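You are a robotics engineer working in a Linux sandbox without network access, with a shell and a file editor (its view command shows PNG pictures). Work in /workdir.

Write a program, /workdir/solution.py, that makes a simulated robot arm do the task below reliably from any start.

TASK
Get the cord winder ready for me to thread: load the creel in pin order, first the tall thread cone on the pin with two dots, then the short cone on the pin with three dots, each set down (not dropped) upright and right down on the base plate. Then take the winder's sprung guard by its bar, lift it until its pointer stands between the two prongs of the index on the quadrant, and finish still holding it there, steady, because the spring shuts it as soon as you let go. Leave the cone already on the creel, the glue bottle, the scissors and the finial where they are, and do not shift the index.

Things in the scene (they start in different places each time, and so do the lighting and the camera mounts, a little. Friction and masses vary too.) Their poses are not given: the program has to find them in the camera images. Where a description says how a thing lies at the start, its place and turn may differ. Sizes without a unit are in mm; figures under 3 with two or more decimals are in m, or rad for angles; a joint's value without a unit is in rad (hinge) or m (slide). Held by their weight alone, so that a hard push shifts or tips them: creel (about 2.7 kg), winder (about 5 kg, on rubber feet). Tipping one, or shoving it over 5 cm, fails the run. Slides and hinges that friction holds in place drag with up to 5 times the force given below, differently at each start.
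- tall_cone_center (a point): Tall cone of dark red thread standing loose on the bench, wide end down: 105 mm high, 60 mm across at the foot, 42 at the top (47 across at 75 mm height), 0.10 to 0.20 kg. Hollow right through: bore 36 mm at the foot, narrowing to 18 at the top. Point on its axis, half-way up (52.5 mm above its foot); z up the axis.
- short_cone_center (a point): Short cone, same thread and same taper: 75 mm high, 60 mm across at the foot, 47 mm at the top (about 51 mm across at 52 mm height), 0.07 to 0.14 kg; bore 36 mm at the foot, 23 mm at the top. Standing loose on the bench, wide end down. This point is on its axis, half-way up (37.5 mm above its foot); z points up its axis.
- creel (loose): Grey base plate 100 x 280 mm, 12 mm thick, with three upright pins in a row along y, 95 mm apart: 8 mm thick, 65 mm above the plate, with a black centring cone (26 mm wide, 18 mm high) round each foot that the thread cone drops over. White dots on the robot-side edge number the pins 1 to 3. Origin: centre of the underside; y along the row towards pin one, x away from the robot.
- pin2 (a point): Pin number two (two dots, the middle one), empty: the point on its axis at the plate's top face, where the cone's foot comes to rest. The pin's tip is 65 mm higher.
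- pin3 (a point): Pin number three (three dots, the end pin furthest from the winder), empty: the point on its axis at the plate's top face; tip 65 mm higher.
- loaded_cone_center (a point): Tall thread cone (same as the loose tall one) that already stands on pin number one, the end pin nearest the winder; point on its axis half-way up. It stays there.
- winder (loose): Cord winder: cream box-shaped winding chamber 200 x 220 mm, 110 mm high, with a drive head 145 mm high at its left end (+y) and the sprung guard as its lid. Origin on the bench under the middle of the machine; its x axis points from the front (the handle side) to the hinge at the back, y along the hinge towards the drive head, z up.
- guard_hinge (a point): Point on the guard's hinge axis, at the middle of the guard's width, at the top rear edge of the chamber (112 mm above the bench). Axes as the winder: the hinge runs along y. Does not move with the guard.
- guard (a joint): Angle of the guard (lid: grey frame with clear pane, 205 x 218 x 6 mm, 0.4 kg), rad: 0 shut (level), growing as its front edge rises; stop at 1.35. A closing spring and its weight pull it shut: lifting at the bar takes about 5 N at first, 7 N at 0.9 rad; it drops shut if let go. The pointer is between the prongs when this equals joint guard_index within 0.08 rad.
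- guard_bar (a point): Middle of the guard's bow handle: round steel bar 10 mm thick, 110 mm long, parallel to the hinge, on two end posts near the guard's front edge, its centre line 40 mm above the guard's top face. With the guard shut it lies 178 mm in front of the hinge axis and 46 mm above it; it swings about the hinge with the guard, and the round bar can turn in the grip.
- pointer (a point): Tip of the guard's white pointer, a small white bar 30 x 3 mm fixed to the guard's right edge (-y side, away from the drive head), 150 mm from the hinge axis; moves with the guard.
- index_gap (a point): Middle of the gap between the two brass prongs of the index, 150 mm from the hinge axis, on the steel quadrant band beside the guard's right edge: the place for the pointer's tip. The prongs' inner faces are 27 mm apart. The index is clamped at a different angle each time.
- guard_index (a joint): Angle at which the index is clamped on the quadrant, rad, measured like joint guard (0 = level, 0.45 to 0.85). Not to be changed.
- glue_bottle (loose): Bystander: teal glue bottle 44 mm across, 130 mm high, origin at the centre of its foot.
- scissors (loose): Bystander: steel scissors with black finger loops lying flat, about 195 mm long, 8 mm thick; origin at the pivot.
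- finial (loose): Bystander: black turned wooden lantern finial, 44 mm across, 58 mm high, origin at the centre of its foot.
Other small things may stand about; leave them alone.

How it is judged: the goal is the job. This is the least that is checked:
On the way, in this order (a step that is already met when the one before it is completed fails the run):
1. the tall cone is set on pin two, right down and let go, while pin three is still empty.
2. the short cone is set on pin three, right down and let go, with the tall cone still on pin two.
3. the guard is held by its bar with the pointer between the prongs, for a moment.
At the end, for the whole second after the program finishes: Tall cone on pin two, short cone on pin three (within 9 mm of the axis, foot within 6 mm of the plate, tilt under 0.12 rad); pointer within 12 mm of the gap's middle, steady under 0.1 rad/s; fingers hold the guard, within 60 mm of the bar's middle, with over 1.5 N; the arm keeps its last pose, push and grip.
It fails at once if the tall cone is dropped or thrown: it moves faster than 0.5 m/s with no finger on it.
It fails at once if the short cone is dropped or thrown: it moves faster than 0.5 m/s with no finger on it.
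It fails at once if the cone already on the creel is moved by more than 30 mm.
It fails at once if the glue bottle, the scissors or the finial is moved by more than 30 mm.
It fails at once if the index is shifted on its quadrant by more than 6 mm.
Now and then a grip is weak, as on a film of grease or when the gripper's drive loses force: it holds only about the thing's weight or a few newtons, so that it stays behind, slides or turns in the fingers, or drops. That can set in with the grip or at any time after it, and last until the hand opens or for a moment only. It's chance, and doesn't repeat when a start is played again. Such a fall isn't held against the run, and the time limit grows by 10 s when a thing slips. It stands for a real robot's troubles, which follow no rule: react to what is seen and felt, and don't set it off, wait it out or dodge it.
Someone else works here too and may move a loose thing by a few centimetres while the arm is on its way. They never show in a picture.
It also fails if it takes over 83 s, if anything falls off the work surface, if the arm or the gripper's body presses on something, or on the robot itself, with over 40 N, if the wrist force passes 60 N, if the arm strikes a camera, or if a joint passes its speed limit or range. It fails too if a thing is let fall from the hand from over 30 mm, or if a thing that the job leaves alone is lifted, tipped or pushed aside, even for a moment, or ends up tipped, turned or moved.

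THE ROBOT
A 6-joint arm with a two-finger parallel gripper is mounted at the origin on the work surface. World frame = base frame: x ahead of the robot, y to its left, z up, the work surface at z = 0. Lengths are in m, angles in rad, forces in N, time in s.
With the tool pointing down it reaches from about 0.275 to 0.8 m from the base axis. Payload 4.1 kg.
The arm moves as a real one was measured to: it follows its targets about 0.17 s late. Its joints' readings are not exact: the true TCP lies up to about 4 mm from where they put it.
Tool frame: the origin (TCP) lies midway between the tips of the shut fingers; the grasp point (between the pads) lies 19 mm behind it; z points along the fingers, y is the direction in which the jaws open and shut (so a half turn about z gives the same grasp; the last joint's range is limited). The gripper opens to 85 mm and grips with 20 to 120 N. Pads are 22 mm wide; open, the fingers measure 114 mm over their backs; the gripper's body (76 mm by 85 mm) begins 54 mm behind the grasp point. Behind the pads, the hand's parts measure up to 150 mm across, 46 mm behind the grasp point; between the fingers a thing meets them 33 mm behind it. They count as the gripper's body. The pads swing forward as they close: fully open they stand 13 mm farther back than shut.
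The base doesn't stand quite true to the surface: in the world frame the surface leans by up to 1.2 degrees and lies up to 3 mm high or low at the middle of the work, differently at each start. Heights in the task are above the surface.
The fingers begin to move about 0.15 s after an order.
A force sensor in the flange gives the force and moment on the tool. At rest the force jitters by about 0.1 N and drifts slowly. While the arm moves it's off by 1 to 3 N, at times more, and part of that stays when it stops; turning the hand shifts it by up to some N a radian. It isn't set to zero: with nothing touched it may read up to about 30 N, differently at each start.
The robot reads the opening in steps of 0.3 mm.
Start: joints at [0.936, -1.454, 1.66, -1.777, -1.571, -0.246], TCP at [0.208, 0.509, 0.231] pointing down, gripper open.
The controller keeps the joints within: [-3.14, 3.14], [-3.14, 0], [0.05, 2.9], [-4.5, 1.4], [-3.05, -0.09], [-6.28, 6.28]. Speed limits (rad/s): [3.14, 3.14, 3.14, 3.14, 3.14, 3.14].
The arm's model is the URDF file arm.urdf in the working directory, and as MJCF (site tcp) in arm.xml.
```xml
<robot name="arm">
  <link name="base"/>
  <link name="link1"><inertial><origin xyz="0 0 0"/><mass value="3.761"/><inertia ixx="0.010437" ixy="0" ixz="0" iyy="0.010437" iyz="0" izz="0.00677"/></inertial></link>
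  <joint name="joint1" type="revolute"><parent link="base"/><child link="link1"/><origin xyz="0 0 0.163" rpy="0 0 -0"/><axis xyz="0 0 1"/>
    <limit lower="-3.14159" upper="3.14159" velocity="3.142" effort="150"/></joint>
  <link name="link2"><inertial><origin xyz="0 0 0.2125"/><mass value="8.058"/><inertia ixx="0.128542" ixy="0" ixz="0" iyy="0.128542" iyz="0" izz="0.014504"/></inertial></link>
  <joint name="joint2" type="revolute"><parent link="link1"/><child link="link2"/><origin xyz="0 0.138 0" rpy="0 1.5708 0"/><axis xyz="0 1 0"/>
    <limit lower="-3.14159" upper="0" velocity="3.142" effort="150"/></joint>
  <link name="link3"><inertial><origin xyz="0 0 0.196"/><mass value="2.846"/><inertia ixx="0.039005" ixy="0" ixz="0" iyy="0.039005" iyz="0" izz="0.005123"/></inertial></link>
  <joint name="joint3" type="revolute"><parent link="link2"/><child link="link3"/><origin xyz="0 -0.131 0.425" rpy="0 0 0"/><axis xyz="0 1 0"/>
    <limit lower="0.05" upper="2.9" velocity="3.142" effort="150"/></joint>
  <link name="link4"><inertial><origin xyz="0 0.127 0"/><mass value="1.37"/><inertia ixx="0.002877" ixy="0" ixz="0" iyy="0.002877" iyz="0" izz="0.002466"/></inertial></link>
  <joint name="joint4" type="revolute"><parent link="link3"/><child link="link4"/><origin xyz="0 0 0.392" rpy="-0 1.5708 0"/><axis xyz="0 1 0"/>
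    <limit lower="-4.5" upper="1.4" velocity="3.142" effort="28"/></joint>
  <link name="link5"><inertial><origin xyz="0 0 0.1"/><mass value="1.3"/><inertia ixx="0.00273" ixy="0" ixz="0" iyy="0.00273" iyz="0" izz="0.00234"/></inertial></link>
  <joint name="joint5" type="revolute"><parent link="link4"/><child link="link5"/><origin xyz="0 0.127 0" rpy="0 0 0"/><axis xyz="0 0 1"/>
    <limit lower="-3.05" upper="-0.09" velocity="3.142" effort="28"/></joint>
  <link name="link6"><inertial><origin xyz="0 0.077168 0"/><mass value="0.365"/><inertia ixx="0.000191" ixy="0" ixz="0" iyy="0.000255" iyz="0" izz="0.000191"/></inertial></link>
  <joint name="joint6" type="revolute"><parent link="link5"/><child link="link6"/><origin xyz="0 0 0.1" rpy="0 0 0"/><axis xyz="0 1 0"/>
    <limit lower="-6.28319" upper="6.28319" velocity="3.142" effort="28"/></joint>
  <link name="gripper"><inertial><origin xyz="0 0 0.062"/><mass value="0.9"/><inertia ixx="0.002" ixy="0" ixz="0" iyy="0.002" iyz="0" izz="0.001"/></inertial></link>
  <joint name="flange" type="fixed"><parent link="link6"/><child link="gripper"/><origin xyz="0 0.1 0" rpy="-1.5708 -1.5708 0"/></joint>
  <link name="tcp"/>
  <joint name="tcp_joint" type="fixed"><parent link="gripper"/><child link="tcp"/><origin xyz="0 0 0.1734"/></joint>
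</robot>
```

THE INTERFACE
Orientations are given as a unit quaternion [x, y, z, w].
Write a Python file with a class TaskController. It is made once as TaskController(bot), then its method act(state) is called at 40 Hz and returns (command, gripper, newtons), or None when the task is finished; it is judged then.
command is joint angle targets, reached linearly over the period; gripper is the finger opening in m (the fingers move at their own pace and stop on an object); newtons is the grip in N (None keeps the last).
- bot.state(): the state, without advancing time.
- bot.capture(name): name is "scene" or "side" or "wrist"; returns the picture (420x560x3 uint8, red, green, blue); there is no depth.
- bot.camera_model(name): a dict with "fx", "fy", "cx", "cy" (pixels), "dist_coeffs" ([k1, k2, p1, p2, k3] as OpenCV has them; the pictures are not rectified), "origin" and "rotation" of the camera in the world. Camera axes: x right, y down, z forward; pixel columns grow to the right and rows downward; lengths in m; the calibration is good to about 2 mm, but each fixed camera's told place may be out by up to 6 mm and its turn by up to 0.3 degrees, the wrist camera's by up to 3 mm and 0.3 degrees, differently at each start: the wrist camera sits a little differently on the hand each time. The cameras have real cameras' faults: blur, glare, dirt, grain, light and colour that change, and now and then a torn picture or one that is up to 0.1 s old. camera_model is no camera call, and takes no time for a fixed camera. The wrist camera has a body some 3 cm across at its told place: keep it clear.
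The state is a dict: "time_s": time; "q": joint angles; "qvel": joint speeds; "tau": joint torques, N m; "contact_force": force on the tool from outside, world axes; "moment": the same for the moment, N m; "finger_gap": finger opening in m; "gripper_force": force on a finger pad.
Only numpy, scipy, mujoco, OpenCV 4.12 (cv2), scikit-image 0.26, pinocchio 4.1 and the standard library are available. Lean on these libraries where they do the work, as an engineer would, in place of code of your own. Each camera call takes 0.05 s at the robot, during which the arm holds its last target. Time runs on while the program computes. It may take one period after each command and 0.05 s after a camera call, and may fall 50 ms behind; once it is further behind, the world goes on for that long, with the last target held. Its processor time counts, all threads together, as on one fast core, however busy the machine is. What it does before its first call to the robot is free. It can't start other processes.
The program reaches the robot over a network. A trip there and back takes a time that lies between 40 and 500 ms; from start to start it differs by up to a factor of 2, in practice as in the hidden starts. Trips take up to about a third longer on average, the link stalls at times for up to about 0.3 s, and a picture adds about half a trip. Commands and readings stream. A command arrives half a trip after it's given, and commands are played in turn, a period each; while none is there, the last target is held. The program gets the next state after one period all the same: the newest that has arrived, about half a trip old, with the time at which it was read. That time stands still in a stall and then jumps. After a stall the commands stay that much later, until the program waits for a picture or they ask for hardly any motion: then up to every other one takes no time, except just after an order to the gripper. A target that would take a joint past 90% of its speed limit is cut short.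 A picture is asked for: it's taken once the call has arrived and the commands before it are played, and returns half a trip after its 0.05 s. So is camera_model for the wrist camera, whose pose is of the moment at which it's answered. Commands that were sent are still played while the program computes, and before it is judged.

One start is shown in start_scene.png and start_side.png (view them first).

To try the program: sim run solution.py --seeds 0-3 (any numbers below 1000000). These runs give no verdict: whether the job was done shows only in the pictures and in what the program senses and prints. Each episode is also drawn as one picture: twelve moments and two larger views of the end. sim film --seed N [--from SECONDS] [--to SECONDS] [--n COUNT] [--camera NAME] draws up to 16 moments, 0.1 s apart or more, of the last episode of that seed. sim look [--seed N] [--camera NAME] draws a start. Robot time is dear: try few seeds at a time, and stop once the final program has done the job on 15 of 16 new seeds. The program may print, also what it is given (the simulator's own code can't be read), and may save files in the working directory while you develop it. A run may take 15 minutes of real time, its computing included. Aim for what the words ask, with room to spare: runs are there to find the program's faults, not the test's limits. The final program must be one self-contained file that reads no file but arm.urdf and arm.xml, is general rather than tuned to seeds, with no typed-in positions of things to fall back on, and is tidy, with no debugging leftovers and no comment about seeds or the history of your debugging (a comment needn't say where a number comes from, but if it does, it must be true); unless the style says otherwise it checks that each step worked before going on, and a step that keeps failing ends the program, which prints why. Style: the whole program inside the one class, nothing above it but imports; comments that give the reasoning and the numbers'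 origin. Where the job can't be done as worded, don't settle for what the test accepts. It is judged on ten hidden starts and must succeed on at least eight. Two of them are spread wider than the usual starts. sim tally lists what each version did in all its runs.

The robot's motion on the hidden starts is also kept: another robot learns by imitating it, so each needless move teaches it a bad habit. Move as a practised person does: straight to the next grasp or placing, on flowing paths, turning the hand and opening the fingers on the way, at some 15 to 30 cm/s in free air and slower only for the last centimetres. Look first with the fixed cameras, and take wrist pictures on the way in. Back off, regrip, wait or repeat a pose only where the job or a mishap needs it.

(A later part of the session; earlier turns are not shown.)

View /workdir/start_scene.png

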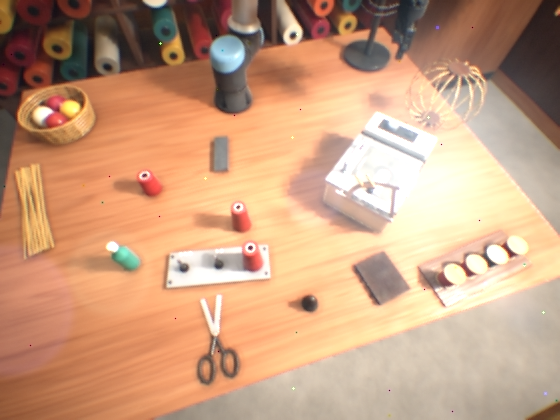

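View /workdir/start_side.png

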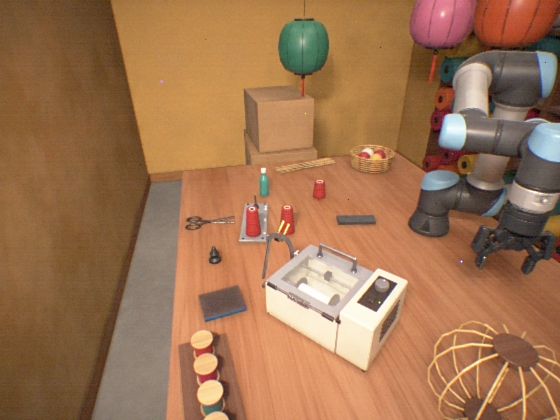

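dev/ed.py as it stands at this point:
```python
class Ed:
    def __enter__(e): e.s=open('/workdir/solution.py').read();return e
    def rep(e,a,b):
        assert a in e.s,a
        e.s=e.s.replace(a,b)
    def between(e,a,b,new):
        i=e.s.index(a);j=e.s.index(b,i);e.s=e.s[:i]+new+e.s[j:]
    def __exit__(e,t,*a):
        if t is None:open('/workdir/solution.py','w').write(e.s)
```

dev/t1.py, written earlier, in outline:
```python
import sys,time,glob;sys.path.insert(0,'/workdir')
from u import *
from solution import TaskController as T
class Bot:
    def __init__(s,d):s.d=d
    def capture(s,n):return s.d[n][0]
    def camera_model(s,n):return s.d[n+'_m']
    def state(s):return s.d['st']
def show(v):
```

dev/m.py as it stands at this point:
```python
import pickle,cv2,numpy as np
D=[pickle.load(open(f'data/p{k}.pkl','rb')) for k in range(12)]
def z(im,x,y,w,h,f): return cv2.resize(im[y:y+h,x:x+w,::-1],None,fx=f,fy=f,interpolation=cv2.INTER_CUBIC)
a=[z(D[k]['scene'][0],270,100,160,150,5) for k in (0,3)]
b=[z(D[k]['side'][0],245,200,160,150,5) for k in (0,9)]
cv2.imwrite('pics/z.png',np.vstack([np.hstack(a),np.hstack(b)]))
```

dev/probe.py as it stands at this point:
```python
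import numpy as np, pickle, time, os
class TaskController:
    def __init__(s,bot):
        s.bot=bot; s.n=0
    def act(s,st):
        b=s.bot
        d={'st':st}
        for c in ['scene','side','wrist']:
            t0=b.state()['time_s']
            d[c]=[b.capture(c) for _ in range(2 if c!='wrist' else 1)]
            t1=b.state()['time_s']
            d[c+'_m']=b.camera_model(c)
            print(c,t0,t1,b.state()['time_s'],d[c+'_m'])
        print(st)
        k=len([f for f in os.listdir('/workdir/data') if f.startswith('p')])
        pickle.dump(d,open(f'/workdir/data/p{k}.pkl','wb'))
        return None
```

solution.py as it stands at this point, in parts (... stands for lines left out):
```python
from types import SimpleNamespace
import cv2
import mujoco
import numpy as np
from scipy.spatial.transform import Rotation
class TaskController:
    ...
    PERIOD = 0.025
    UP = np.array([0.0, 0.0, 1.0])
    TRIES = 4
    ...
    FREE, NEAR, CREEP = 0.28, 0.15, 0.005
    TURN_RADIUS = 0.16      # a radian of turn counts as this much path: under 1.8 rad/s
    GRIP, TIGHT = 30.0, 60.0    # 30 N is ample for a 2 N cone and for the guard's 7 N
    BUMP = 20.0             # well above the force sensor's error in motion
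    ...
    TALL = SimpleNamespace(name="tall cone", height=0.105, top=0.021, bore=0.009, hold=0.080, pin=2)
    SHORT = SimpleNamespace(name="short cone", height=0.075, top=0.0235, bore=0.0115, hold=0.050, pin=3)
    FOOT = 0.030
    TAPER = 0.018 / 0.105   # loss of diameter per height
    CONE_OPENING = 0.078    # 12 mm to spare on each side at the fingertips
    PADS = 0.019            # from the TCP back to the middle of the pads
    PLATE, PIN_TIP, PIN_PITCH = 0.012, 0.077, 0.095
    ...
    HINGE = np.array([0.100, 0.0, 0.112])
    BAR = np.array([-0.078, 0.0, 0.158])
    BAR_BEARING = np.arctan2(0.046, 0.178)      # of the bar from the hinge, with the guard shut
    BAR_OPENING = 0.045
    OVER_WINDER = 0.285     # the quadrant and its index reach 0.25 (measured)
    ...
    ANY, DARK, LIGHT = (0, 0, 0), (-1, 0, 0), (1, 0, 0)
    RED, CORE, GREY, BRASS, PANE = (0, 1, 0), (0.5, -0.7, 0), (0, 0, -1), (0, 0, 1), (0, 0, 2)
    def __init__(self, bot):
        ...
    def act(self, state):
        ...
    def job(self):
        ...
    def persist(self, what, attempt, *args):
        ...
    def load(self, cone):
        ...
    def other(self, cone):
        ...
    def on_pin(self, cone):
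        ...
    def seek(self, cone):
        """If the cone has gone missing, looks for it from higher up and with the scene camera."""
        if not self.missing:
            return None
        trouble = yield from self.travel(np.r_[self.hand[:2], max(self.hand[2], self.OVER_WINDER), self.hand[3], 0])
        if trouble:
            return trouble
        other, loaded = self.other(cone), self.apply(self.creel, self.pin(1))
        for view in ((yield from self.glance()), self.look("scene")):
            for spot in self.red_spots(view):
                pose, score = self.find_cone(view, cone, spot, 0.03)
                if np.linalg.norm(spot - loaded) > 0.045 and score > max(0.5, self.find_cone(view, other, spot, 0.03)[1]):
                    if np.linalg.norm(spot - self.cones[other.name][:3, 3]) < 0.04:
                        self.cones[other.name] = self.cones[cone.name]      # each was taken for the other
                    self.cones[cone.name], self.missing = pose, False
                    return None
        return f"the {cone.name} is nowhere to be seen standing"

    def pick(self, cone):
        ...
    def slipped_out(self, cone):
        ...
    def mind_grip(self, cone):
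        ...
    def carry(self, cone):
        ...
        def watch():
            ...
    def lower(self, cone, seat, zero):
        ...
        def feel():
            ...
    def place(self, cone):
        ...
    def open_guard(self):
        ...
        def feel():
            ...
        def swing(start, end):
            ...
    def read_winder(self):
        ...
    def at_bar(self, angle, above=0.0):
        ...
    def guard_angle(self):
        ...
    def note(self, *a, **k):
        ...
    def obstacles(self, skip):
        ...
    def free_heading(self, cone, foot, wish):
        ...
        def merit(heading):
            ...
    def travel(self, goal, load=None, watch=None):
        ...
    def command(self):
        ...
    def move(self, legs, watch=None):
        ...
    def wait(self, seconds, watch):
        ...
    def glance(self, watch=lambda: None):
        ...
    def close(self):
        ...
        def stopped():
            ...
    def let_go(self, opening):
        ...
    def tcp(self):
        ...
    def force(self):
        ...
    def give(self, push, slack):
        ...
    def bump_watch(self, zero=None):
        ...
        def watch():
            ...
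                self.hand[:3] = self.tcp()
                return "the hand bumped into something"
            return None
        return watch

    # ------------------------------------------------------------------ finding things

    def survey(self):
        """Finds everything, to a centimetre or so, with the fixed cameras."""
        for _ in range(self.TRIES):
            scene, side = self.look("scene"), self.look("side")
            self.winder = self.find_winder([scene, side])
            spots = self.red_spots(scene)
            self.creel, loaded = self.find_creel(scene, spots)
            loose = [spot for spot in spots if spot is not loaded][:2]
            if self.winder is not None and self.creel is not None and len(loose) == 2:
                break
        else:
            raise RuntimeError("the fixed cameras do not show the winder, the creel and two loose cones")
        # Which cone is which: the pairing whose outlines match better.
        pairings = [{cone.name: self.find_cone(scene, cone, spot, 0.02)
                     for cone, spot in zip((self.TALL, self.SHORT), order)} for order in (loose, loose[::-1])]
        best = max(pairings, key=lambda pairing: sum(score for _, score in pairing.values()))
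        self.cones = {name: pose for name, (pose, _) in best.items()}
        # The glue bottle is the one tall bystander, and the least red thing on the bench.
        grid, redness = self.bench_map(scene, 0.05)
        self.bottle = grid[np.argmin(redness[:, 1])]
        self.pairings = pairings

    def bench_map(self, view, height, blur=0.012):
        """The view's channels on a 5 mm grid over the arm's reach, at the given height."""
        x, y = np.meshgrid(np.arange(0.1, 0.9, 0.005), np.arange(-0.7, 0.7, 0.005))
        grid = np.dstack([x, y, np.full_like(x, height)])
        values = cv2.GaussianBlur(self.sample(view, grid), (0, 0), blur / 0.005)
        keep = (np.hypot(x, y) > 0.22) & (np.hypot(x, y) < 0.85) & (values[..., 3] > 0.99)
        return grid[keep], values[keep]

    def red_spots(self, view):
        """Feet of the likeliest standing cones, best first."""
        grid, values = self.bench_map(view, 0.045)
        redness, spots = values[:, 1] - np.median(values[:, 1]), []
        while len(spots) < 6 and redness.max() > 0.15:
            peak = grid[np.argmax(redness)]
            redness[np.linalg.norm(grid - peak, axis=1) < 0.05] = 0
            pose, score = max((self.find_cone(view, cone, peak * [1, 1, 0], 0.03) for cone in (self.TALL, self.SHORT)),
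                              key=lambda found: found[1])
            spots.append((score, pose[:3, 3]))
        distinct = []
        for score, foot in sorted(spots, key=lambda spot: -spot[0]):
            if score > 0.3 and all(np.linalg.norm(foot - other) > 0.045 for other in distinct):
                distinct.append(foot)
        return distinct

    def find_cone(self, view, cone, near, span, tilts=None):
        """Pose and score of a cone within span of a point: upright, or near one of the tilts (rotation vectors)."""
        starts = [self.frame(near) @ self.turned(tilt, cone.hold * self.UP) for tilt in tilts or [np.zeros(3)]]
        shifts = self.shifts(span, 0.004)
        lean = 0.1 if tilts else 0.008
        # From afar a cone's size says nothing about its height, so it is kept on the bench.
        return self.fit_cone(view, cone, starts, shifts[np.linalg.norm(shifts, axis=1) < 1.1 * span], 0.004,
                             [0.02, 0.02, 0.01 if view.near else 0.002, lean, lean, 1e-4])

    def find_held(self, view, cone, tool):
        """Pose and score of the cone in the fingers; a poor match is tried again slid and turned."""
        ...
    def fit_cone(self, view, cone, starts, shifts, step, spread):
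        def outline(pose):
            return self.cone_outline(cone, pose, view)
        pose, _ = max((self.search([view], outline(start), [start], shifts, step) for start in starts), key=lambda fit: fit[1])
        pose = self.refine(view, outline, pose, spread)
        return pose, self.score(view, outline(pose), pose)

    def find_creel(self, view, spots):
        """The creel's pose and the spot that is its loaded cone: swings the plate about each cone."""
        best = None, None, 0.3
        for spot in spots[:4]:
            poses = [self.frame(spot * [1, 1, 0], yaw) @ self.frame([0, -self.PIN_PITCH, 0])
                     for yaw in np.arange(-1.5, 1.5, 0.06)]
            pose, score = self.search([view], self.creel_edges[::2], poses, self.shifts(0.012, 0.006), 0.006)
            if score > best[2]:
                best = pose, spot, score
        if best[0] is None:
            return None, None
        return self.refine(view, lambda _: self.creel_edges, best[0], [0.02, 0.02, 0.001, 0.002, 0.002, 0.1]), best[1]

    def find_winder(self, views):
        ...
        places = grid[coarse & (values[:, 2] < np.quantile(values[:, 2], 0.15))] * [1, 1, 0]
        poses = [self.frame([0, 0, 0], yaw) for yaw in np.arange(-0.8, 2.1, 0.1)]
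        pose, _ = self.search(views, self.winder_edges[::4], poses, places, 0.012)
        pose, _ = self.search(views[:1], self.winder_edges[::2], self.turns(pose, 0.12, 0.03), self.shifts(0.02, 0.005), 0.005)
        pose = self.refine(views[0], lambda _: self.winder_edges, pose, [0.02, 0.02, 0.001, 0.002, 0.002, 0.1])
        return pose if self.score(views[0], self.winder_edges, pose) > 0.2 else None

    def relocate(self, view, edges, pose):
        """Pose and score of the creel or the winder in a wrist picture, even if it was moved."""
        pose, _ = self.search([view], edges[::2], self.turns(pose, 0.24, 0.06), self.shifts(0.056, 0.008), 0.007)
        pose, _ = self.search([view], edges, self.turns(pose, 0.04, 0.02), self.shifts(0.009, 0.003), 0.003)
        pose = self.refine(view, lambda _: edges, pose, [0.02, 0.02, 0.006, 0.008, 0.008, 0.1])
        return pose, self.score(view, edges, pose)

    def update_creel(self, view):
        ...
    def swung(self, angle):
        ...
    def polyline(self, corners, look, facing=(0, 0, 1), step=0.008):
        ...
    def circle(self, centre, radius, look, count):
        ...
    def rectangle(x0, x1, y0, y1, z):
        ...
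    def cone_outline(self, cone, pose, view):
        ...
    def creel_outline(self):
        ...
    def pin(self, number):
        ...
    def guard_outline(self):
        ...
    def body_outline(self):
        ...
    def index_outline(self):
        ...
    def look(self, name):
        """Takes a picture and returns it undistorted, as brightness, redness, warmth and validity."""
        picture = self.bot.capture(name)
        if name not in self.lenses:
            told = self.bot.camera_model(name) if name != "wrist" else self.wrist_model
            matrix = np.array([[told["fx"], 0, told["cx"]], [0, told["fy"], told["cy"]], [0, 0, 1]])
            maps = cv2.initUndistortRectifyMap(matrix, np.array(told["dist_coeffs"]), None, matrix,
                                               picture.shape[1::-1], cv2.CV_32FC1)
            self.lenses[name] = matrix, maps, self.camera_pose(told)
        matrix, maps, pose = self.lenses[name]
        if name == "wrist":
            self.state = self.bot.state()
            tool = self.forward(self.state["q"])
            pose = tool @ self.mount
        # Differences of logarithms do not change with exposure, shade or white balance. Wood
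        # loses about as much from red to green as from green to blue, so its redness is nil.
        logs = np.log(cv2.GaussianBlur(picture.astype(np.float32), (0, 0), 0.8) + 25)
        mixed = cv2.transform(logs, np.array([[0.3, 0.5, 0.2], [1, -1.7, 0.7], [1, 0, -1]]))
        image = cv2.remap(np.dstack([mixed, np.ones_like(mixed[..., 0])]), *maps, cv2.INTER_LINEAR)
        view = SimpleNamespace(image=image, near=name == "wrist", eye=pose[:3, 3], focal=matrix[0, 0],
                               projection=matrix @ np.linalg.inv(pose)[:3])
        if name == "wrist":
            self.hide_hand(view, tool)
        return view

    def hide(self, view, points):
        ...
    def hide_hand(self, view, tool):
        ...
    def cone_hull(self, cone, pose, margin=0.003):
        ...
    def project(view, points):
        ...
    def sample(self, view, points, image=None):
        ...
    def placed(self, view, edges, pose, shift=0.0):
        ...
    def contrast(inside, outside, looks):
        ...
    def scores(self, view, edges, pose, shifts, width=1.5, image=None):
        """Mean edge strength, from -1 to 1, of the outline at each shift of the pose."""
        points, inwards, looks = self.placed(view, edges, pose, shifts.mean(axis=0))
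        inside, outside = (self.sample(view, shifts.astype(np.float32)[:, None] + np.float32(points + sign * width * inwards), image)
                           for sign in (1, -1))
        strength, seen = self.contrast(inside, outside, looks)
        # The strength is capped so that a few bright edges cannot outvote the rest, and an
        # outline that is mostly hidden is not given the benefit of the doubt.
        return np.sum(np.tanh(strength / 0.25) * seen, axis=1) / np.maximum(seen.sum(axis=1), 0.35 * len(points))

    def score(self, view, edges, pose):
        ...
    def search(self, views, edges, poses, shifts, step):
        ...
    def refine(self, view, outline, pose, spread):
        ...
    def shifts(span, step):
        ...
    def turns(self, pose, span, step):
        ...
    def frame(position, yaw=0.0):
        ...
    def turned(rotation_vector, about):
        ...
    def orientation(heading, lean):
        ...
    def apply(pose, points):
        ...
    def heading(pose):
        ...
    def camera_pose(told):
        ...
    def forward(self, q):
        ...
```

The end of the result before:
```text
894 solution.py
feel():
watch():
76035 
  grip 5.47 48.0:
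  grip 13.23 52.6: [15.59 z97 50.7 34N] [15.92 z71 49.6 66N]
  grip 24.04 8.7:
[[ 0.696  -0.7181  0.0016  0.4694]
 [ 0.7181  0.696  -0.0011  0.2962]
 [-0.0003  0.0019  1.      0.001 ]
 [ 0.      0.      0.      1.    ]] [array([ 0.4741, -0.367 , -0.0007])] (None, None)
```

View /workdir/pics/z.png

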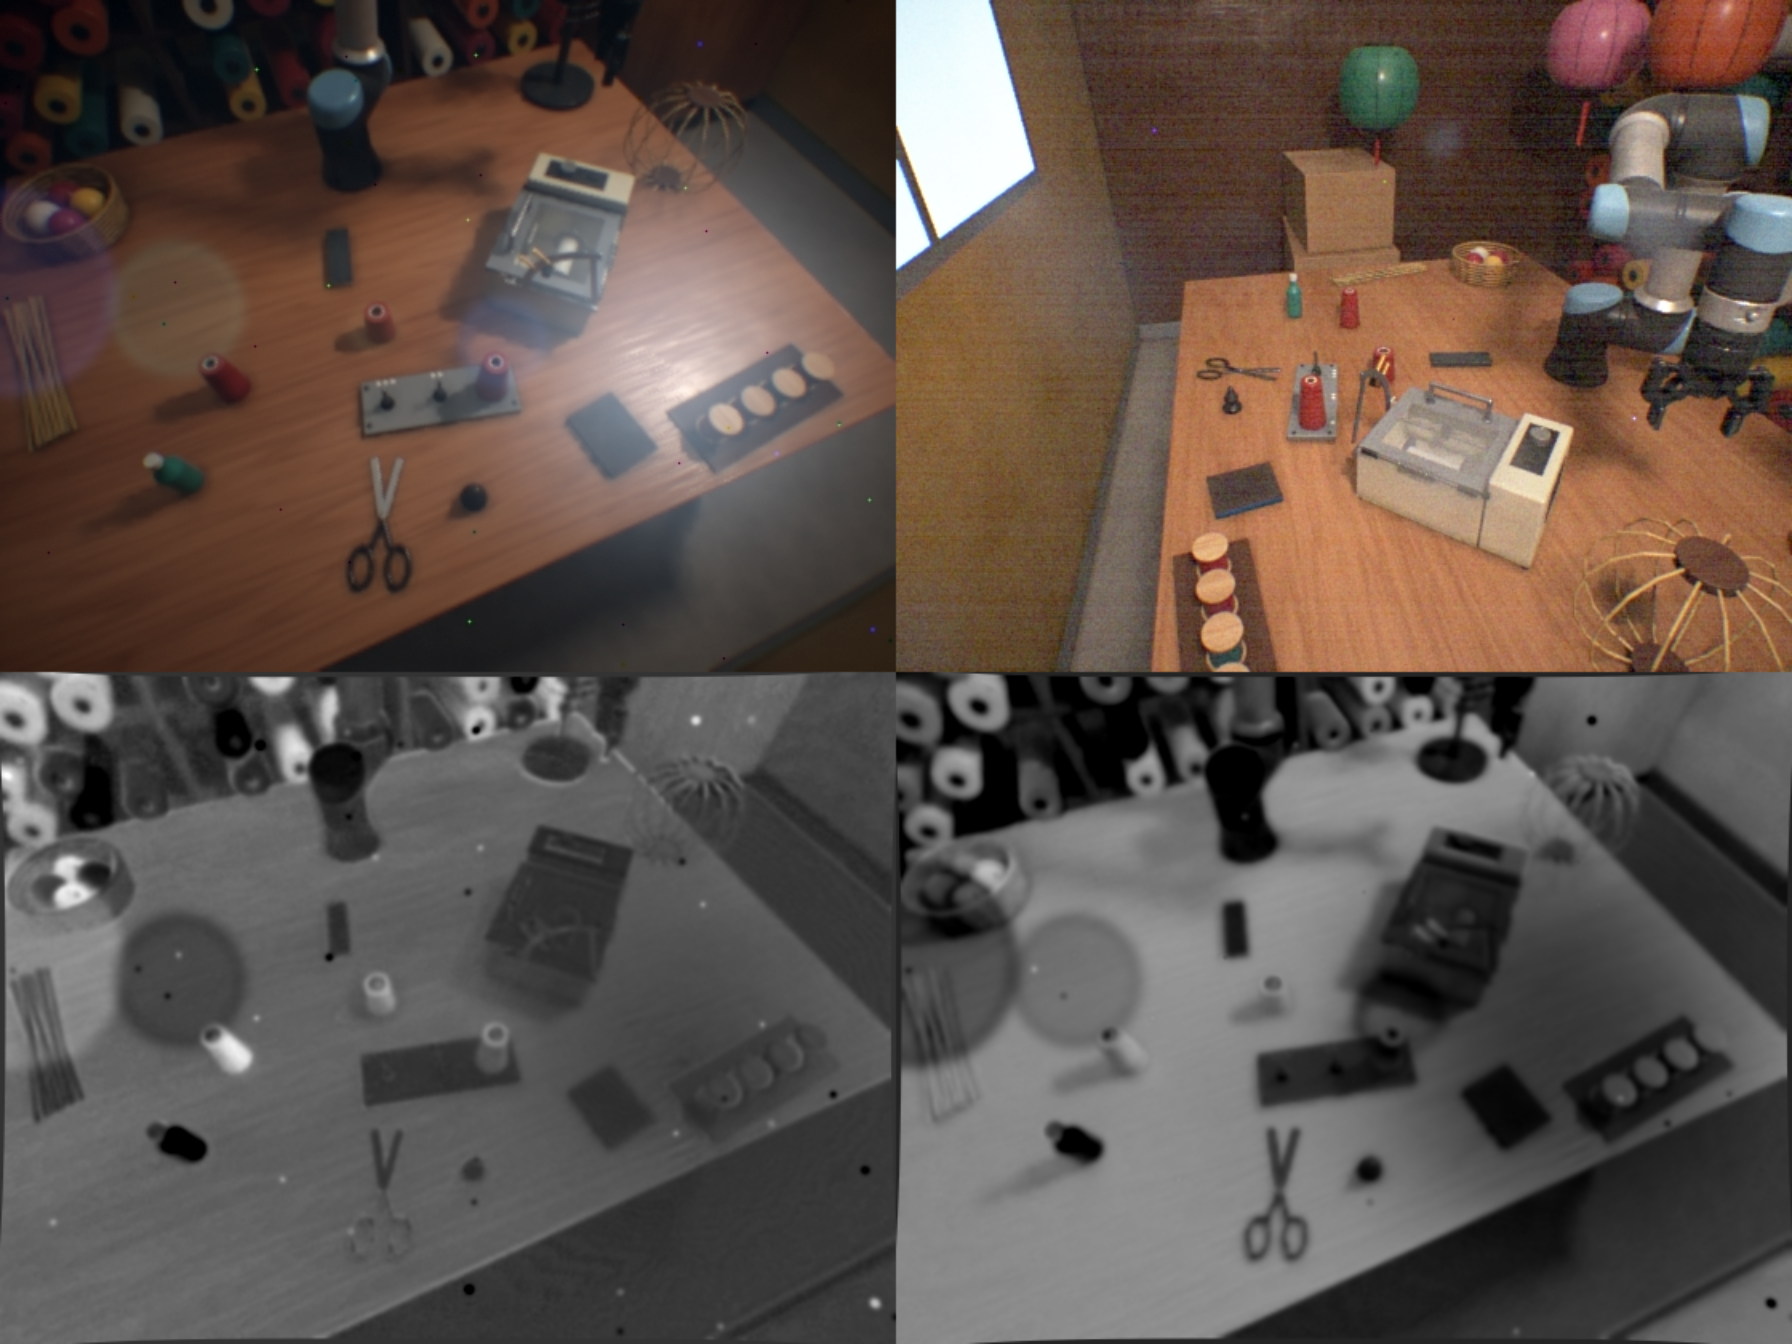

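```bash
cd /workdir; sed -i "s|k=len(.*|k='s%05d'%(int(abs(d['scene_m']['origin'][0])*1e7)%100000)|; s|data/p{k}|data/{k}|; s/print(.*/pass/; s/\['scene','side','wrist'\]/['scene','side']/; s/range(2 if c!='wrist' else 1)/range(1)/" dev/probe.py; sim run dev/probe.py --seeds 100-129 | tail -1
cat > dev/e4.py <<'E'
from ed import Ed
with Ed() as e:
    e.between("    def survey(self):","    def find_cone(",'''    def survey(self):
        """Finds everything, to a centimetre or two, with the fixed cameras."""
        for _ in range(self.TRIES):
            scene, side = self.look("scene"), self.look("side")
            self.winder, self.creel = self.find_winder([scene, side]), self.find_creel(scene)
            if self.winder is None or self.creel is None:
                continue
            loose = self.cone_spots(scene)[:2]
            if len(loose) == 2:
                break
        else:
            raise RuntimeError("the fixed cameras do not show the winder, the creel and two loose cones")
        # Which cone is which: the pairing whose outlines match better.
        pairings = [{cone.name: self.find_cone(scene, cone, spot, 0.02)
                     for cone, spot in zip((self.TALL, self.SHORT), order)} for order in (loose, loose[::-1])]
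        best = max(pairings, key=lambda pairing: sum(score for _, score in pairing.values()))
        self.cones = {name: pose for name, (pose, _) in best.items()}
        # The teal glue bottle, the one tall bystander, is the least red thing on the bench.
        grid, values = self.bench_map(scene, 0.05, 0.012)
        self.bottle = grid[np.argmin(values[:, 1])]
        self.pairings = pairings

    def bench_map(self, view, height, size):
        """How blobs of a size differ from their surroundings, on a 5 mm grid over the arm's reach at a height.

        Comparing with the surroundings takes out glare and shade, which change slowly.
        """
        x, y = np.meshgrid(np.arange(0.1, 0.9, 0.005), np.arange(-0.7, 0.7, 0.005))
        grid = np.dstack([x, y, np.full_like(x, height)])
        values = self.sample(view, grid)
        values[..., :3] *= values[..., 3:]
        blob, around = (cv2.blur(cv2.blur(values, (width, width)), (width, width))
                        for width in (2 * round(size / 0.004 * factor) + 1 for factor in (1, 4)))
        keep = (np.hypot(x, y) > 0.22) & (np.hypot(x, y) < 0.85) & (blob[..., 3] > 0.7)
        blob, around = blob[keep], around[keep]
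        return grid[keep], blob[:, :3] / blob[:, 3:] - around[:, :3] / around[:, 3:]

    def cone_spots(self, view):
        """Feet of the likeliest standing cones other than the one on pin one, best first."""
        grid, values = self.bench_map(view, 0.045, 0.012)
        redness, spots = values[:, 1], []
        for _ in range(8):
            peak = grid[np.argmax(redness)]
            redness[np.linalg.norm(grid - peak, axis=1) < 0.05] = -np.inf
            spots += [self.find_cone(view, cone, peak * [1, 1, 0], 0.028) for cone in (self.TALL, self.SHORT)]
        feet = [self.apply(self.creel, self.pin(1))]
        for pose, score in sorted(spots, key=lambda spot: -spot[1]):
            if score > 0.25 and all(np.linalg.norm(pose[:3, 3] - foot) > 0.05 for foot in feet):
                feet.append(pose[:3, 3])
        return feet[1:]

''')
    e.between("    def find_creel(","    def relocate(",'''    def find_creel(self, view):
        """The creel, its dots towards the robot, or None."""
        return self.find_grey([view], self.creel_edges, self.PLATE, 0.02, np.arange(-1.3, 1.3, 0.1))

    def find_winder(self, views):
        """The winder, its bar towards the robot, or None."""
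        return self.find_grey(views, self.winder_edges, 0.118, 0.04, np.arange(-0.8, 2.1, 0.1))

    def find_grey(self, views, edges, height, size, yaws):
        """Tries an outline at all the yaws wherever the wood's warm colour is missing."""
        grid, values = self.bench_map(views[0], height, size)
        coarse = (np.round(grid[:, :2] / 0.005) % 3 == 0).all(axis=1)
        places = grid[coarse & (values[:, 2] < np.quantile(values[:, 2], 0.15))] * [1, 1, 0]
        sparse = edges[::len(edges) // 90]
        pose, _ = self.search(views, sparse, [self.frame([0, 0, 0], yaw) for yaw in yaws], places, 0.012)
        pose, _ = self.search(views[:1], edges[::2], self.turns(pose, 0.12, 0.03), self.shifts(0.03, 0.005), 0.005)
        pose = self.refine(views[0], lambda _: edges, pose, [0.02, 0.02, 0.001, 0.002, 0.002, 0.1])
        return pose if self.score(views[0], edges, pose) > 0.3 else None

''')
    e.rep("other, loaded = self.other(cone), self.apply(self.creel, self.pin(1))","other = self.other(cone)")
    e.rep("self.red_spots(view)","self.cone_spots(view)");e.rep("if np.linalg.norm(spot - loaded) > 0.045 and score","if score")
    e.rep('''        points, inwards, looks = self.placed(view, edges, pose, shifts.mean(axis=0))
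''','''        points, inwards, looks = self.placed(view, edges, pose, shifts.mean(axis=0))
        if len(points) == 0:
            return np.zeros(len(shifts))
''')
    e.rep("np.tanh(strength / 0.25)","np.tanh(strength / view.plain)")
    e.rep('''        view = SimpleNamespace(image=image,''','''        # A step counts as a plain edge once it stands well out of this picture's grain.
        plain = 0.12 + 2 * np.median(abs(mixed[::8, 3::8, 1] - mixed[::8, :-3:8, 1]))
        view = SimpleNamespace(image=image, plain=plain,''')
E
python dev/e4.py
cat > dev/t2.py <<'E'
from t1 import *
def starts():
    for f in sorted(glob.glob('data/[ps][0-9]*.pkl')):yield f[5:-4],pickle.load(open(f,'rb'))
    for f in sorted(glob.glob('data/r*.pkl')):
        d=pickle.load(open(f,'rb'));yield f[5:-4],{'scene':[d['pics'][0][1]],'side':[d['pics'][1][1]],'scene_m':d['ms']['scene'],'side_m':d['ms']['side']}
def run(d):
    t=T(Bot(d));t.TRIES=1
    try:t.survey()
    except RuntimeError:return None
    return t
key=lambda t:np.r_[t.winder[:2,3],t.creel[:2,3],t.cones['tall cone'][:2,3],t.cones['short cone'][:2,3],t.bottle[:2]]
out=[];seen=set();rng=np.random.default_rng(0)
for n,d in starts():
    o=round(d['scene_m']['origin'][0],6)
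    if o in seen:continue
    seen.add(o);t0=time.process_time();t=run(d);dt=time.process_time()-t0
    if t is None:print(n,'FAIL');continue
    v=t.look('scene');sp=t.cone_spots(v);third=max([t.find_cone(v,c,sp[2],.01)[1] for c in(t.TALL,t.SHORT)]) if len(sp)>2 else 0
    P=np.array([[s for _,s in p.values()] for p in t.pairings]);bad=[]
    for name,f in(('veil',lambda im:im*.45+np.array([70,70,80])+rng.normal(0,2,im.shape)),('noise',lambda im:im*.7+rng.normal(0,12,im.shape)),('over',lambda im:im*1.5)):
        t2=run({**d,'scene':[np.clip(f(d['scene'][0].astype(float)),0,255).astype(np.uint8)]})
        if t2 is None:bad.append(name+':none')
        elif abs(key(t2)-key(t)).max()>.02:bad.append(name+':'+''.join('WWCCTTSSBB'[i] for i in np.where(abs(key(t2)-key(t))>.02)[0]))
    print(n,f"{dt:.2f}s pl{v.plain:.2f} W{t.score(v,t.winder_edges,t.winder):.2f} C{t.score(v,t.creel_edges,t.creel):.2f} cones",P[P.sum(1).argmax()].round(2),f"margin {abs(np.diff(P.sum(1))[0]):.2f} third {third:.2f}",key(t).round(2),round(t.heading(t.winder),2),round(t.heading(t.creel),2),bad)
    im=show(v);draw(t,im,v,t.winder_edges[::2],t.winder);draw(t,im,v,t.creel_edges[::2],t.creel)
    for c,col in((t.TALL,(0,255,0)),(t.SHORT,(255,255,0))):draw(t,im,v,t.cone_outline(c,t.cones[c.name],v)[::2],t.cones[c.name],1,col)
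    out.append(im[90:320,80:440])
while len(out)%6:out.append(out[0]*0)
cv2.imwrite('pics/z.png',np.vstack([np.hstack(out[i:i+6]) for i in range(0,len(out),6)]))
E
OMP_NUM_THREADS=1 python dev/t2.py
```

View /workdir/pics/z.png

```text
30 run
p0 0.68s pl0.13 W0.77 C0.92 cones [0.76 0.73] margin 0.19 third 0.00 [ 0.55  0.24  0.66 -0.06  0.43 -0.43  0.53 -0.09  0.63 -0.42] 0.66 -0.13 []
p1 0.63s pl0.21 W0.66 C0.85 cones [0.67 0.65] margin 0.29 third 0.34 [ 0.48  0.27  0.63 -0.18  0.5   0.04  0.38 -0.28  0.64 -0.47] 0.57 -0.03 []
p10 0.59s pl0.14 W0.78 C0.96 cones [0.8  0.79] margin 0.36 third 0.33 [ 0.54  0.15  0.68 -0.1   0.49 -0.23  0.49 -0.06  0.66 -0.42] 0.7 0.01 []
p11 0.59s pl0.13 W0.91 C0.88 cones [0.84 0.83] margin 0.44 third 0.00 [ 0.55  0.2   0.48 -0.22  0.33 -0.34  0.43  0.01  0.64 -0.47] 0.57 -0.21 []
p2 0.62s pl0.13 W0.85 C0.90 cones [0.9  0.76] margin 0.40 third 0.00 [ 0.54  0.29  0.61 -0.21  0.47 -0.15  0.52 -0.07  0.68 -0.39] 0.77 -0.22 []
p3 0.65s pl0.13 W0.85 C0.90 cones [0.83 0.72] margin 0.38 third 0.00 [ 0.55  0.24  0.56 -0.25  0.42 -0.17  0.35 -0.24  0.64 -0.43] 1.16 -0.2 []
p4 0.62s pl0.13 W0.75 C0.90 cones [0.83 0.84] margin 0.29 third 0.00 [ 0.51  0.23  0.65 -0.12  0.5  -0.05  0.54 -0.27  0.67 -0.44] 0.73 -0.2 []
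p5 0.56s pl0.24 W0.68 C0.81 cones [0.78 0.67] margin 0.32 third 0.00 [ 0.57  0.22  0.53 -0.25  0.41 -0.38  0.43 -0.17  0.62 -0.4 ] 0.92 -0.23 []
p6 0.56s pl0.18 W0.54 C0.92 cones [0.89 0.87] margin 0.47 third 0.32 [ 0.5   0.32  0.71 -0.03  0.55 -0.36  0.57 -0.22  0.61 -0.49] 1.02 -0.15 ['over:none']
p7 0.59s pl0.13 W0.77 C0.88 cones [0.79 0.81] margin 0.22 third 0.27 [ 0.47  0.29  0.58 -0.04  0.35 -0.29  0.43 -0.03  0.64 -0.4 ] 0.72 0.0 []
p8 0.67s pl0.13 W0.74 C0.80 cones [0.82 0.8 ] margin 0.23 third 0.35 [ 0.46  0.32  0.68 -0.05  0.49 -0.04  0.55 -0.26  0.59 -0.43] 1.09 -0.14 []
p9 0.69s pl0.15 W0.80 C0.88 cones [0.78 0.75] margin 0.20 third 0.00 [ 0.51  0.28  0.65 -0.06  0.45 -0.07  0.55 -0.24  0.67 -0.41] 1.23 0.02 []
s00402 0.64s pl0.14 W0.81 C0.93 cones [0.79 0.78] margin 0.29 third 0.00 [ 0.42  0.25  0.68 -0.1   0.35 -0.32  0.53 -0.22  0.59 -0.44] 1.0 -0.19 []
s02236 0.61s pl0.13 W0.81 C0.91 cones [0.84 0.74] margin 0.20 third 0.00 [ 0.56  0.15  0.66 -0.16  0.47 -0.36  0.45  0.01  0.63 -0.4 ] 1.15 -0.05 []
s02307 0.59s pl0.13 W0.85 C0.87 cones [0.88 0.79] margin 0.28 third 0.29 [ 0.46  0.31  0.51 -0.07  0.51 -0.29  0.39 -0.16  0.64 -0.48] 0.68 0.02 []
s06369 0.60s pl0.14 W0.76 C0.88 cones [0.84 0.75] margin 0.37 third 0.30 [ 0.53  0.19  0.58 -0.21  0.42 -0.3   0.44 -0.11  0.65 -0.45] 1.29 -0.08 []
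s12247 0.65s pl0.13 W0.76 C0.88 cones [0.73 0.74] margin 0.26 third 0.00 [ 0.46  0.18  0.61 -0.09  0.38 -0.21  0.49 -0.23  0.58 -0.49] 1.19 0.01 []
s20835 0.62s pl0.13 W0.86 C0.89 cones [0.77 0.78] margin 0.19 third 0.00 [ 0.49  0.29  0.54 -0.11  0.41 -0.13  0.52 -0.37  0.61 -0.4 ] 1.38 0.04 []
s20873 0.59s pl0.15 W0.80 C0.90 cones [0.83 0.66] margin 0.34 third 0.00 [ 0.48  0.26  0.6  -0.17  0.48 -0.19  0.45 -0.37  0.61 -0.13] 1.11 -0.09 ['over:B']
s21729 0.59s pl0.15 W0.81 C0.90 cones [0.83 0.74] margin 0.28 third 0.00 [ 0.5   0.17  0.61 -0.12  0.51 -0.33  0.43 -0.03  0.64 -0.49] 0.95 -0.19 []
s22525 0.58s pl0.13 W0.42 C0.92 cones [0.76 0.78] margin 0.19 third 0.00 [ 0.58  0.19  0.61 -0.28  0.47 -0.11  0.45 -0.4   0.6  -0.48] 0.93 -0.24 ['veil:none', 'noise:none', 'over:none']
s24092 0.58s pl0.13 W0.86 C0.94 cones [0.92 0.77] margin 0.38 third 0.29 [ 0.57  0.18  0.65 -0.18  0.42 -0.29  0.41 -0.16  0.64 -0.42] 1.09 -0.14 []
s24733 0.59s pl0.14 W0.67 C0.78 cones [0.84 0.78] margin 0.26 third 0.46 [ 0.51  0.28  0.65 -0.03  0.52 -0.19  0.56 -0.32  0.64 -0.41] 1.41 -0.04 []
s31572 0.57s pl0.22 W0.43 C0.80 cones [0.36 0.49] margin 0.13 third 0.00 [ 0.5   0.36  0.63 -0.12  0.48 -0.    0.48 -0.2   0.7  -0.43] 1.29 -0.0 ['veil:none', 'noise:none', 'over:none']
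s34516 0.63s pl0.14 W0.82 C0.92 cones [0.87 0.79] margin 0.37 third 0.00 [ 0.55  0.31  0.66 -0.03  0.53 -0.39  0.54 -0.08  0.64 -0.39] 0.88 -0.12 []
s35409 0.60s pl0.13 W0.77 C0.87 cones [0.81 0.77] margin 0.31 third 0.25 [ 0.58  0.18  0.57 -0.19  0.37 -0.36  0.43 -0.23  0.62 -0.47] 1.33 -0.15 []
s36517 0.61s pl0.19 W0.71 C0.85 cones [0.77 0.75] margin 0.31 third 0.00 [ 0.46  0.34  0.67 -0.1   0.54 -0.2   0.39 -0.31  0.65 -0.47] 0.84 -0.12 []
s40219 0.61s pl0.13 W0.64 C0.86 cones [0.89 0.71] margin 0.32 third 0.00 [ 0.56  0.17  0.6  -0.16  0.47 -0.33  0.45 -0.1   0.61 -0.44] 0.46 -0.23 ['over:none']
s44050 0.57s pl0.14 W0.77 C0.90 cones [0.82 0.75] margin 0.40 third 0.00 [ 0.52  0.3   0.59 -0.2   0.42 -0.22  0.4  -0.31  0.71 -0.45] 1.15 0.05 []
s46631 0.64s pl0.13 W0.74 C0.81 cones [0.91 0.78] margin 0.49 third 0.00 [ 0.58  0.15  0.48 -0.24  0.54 -0.04  0.35 -0.32  0.61 -0.43] 0.94 -0.14 []
s57714 0.64s pl0.13 W0.79 C0.88 cones [0.86 0.71] margin 0.28 third 0.00 [ 0.5   0.23  0.5  -0.11  0.45 -0.39  0.39 -0.19  0.66 -0.39] 1.03 0.02 []
s63045 0.65s pl0.13 W0.54 C0.88 cones [0.85 0.68] margin 0.35 third 0.00 [ 0.54  0.25  0.64 -0.06  0.54 -0.29  0.52  0.03  0.68 -0.42] 0.9 -0.0 []
s64021 0.65s pl0.14 W0.82 C0.86 cones [0.76 0.75] margin 0.21 third 0.00 [ 0.5   0.33  0.67 -0.08  0.47 -0.17  0.49  0.05  0.64 -0.41] 0.94 -0.07 []
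s66251 0.58s pl0.13 W0.82 C0.95 cones [0.8  0.81] margin 0.23 third 0.28 [ 0.57  0.2   0.68 -0.09  0.4  -0.32  0.52 -0.05  0.63 -0.41] 0.7 -0.13 []
s76656 FAIL
s79171 0.56s pl0.14 W0.90 C0.87 cones [0.88 0.83] margin 0.44 third 0.30 [ 0.5   0.33  0.53 -0.27  0.37 -0.22  0.55  0.05  0.63 -0.43] 0.69 -0.07 []
s81234 0.56s pl0.13 W0.75 C0.89 cones [0.87 0.79] margin 0.17 third 0.00 [ 0.52  0.31  0.54 -0.17  0.51 -0.4   0.43 -0.08  0.65 -0.46] 0.83 -0.17 []
s83573 0.54s pl0.21 W0.62 C0.87 cones [0.76 0.66] margin 0.23 third 0.00 [ 0.53  0.33  0.63 -0.22  0.47 -0.32  0.49 -0.06  0.69 -0.42] 1.17 0.02 []
s84107 0.63s pl0.13 W0.78 C0.92 cones [0.86 0.75] margin 0.26 third 0.00 [ 0.5   0.27  0.63 -0.15  0.41 -0.31  0.52  0.01  0.67 -0.43] 0.87 -0.13 []
s86210 0.56s pl0.13 W0.83 C0.90 cones [0.76 0.73] margin 0.32 third 0.00 [ 0.52  0.38  0.57 -0.19  0.39 -0.19  0.37 -0.31  0.63 -0.46] 1.32 -0.11 []
s92129 0.59s pl0.13 W0.75 C0.94 cones [0.85 0.78] margin 0.20 third 0.31 [ 0.59  0.16  0.67 -0.16  0.48 -0.17  0.53 -0.36  0.67 -0.46] 1.16 -0.1 []
s92643 0.61s pl0.14 W0.60 C0.80 cones [0.75 0.74] margin 0.34 third 0.35 [ 0.52  0.2   0.59 -0.29  0.37 -0.22  0.46 -0.11  0.71 -0.45] 0.46 0.03 ['over:none']
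r00694 0.61s pl0.24 W0.65 C0.86 cones [0.61 0.69] margin 0.25 third 0.37 [ 0.52  0.35  0.62 -0.21  0.32 -0.3   0.5  -0.17  0.7  -0.42] 1.47 -0.03 []
r10480 0.64s pl0.14 W0.80 C0.93 cones [0.62 0.8 ] margin 0.27 third 0.31 [ 0.49  0.33  0.61 -0.16  0.49 -0.18  0.41 -0.14  0.63 -0.42] 0.83 0.04 []
r32141 0.64s pl0.15 W0.76 C0.87 cones [0.81 0.74] margin 0.27 third 0.32 [ 0.55  0.24  0.63 -0.07  0.39 -0.38  0.49 -0.14  0.66 -0.38] 0.85 -0.25 []
r38056 0.59s pl0.13 W0.72 C0.88 cones [0.78 0.78] margin 0.23 third 0.00 [ 0.54  0.26  0.65 -0.09  0.4  -0.21  0.51 -0.38  0.66 -0.39] 1.14 -0.22 []
r45095 0.64s pl0.13 W0.64 C0.86 cones [0.81 0.64] margin 0.38 third 0.00 [ 0.47  0.3   0.64 -0.02  0.47 -0.37  0.46 -0.07  0.62 -0.46] 0.8 -0.23 ['noise:none']
r55617 0.60s pl0.14 W0.59 C0.92 cones [0.79 0.6 ] margin 0.25 third 0.27 [ 0.54  0.15  0.67 -0.11  0.56 -0.15  0.48 -0.09  0.62 -0.45] 0.93 0.0 []
r71780 0.59s pl0.13 W0.83 C0.95 cones [0.81 0.73] margin 0.37 third 0.31 [ 0.47  0.34  0.68 -0.12  0.31 -0.33  0.41 -0.09  0.68 -0.41] 0.86 -0.08 []
r76035 0.61s pl0.15 W0.78 C0.89 cones [0.86 0.76] margin 0.34 third 0.26 [ 0.53  0.3   0.59 -0.24  0.51 -0.02  0.45 -0.29  0.62 -0.46] 0.84 -0.07 []
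r76632 0.66s pl0.13 W0.75 C0.94 cones [0.76 0.83] margin 0.32 third 0.00 [ 0.49  0.29  0.7  -0.02  0.46 -0.25  0.53 -0.04  0.62 -0.46] 1.3 -0.0 []
r78449 0.58s pl0.13 W0.79 C0.92 cones [0.84 0.77] margin 0.29 third 0.26 [ 0.54  0.35  0.62 -0.22  0.39 -0.4   0.45 -0.11  0.72 -0.45] 1.17 -0.14 []
r80784 0.71s pl0.14 W0.76 C0.83 cones [0.78 0.72] margin 0.18 third 0.00 [ 0.5   0.2   0.59 -0.28  0.48 -0.12  0.44 -0.23  0.65 -0.48] 1.02 -0.05 []
r84914 0.58s pl0.14 W0.85 C0.96 cones [0.87 0.78] margin 0.16 third 0.00 [ 0.61  0.19  0.67 -0.17  0.43 -0.22  0.55 -0.18  0.65 -0.47] 1.06 -0.19 []
```

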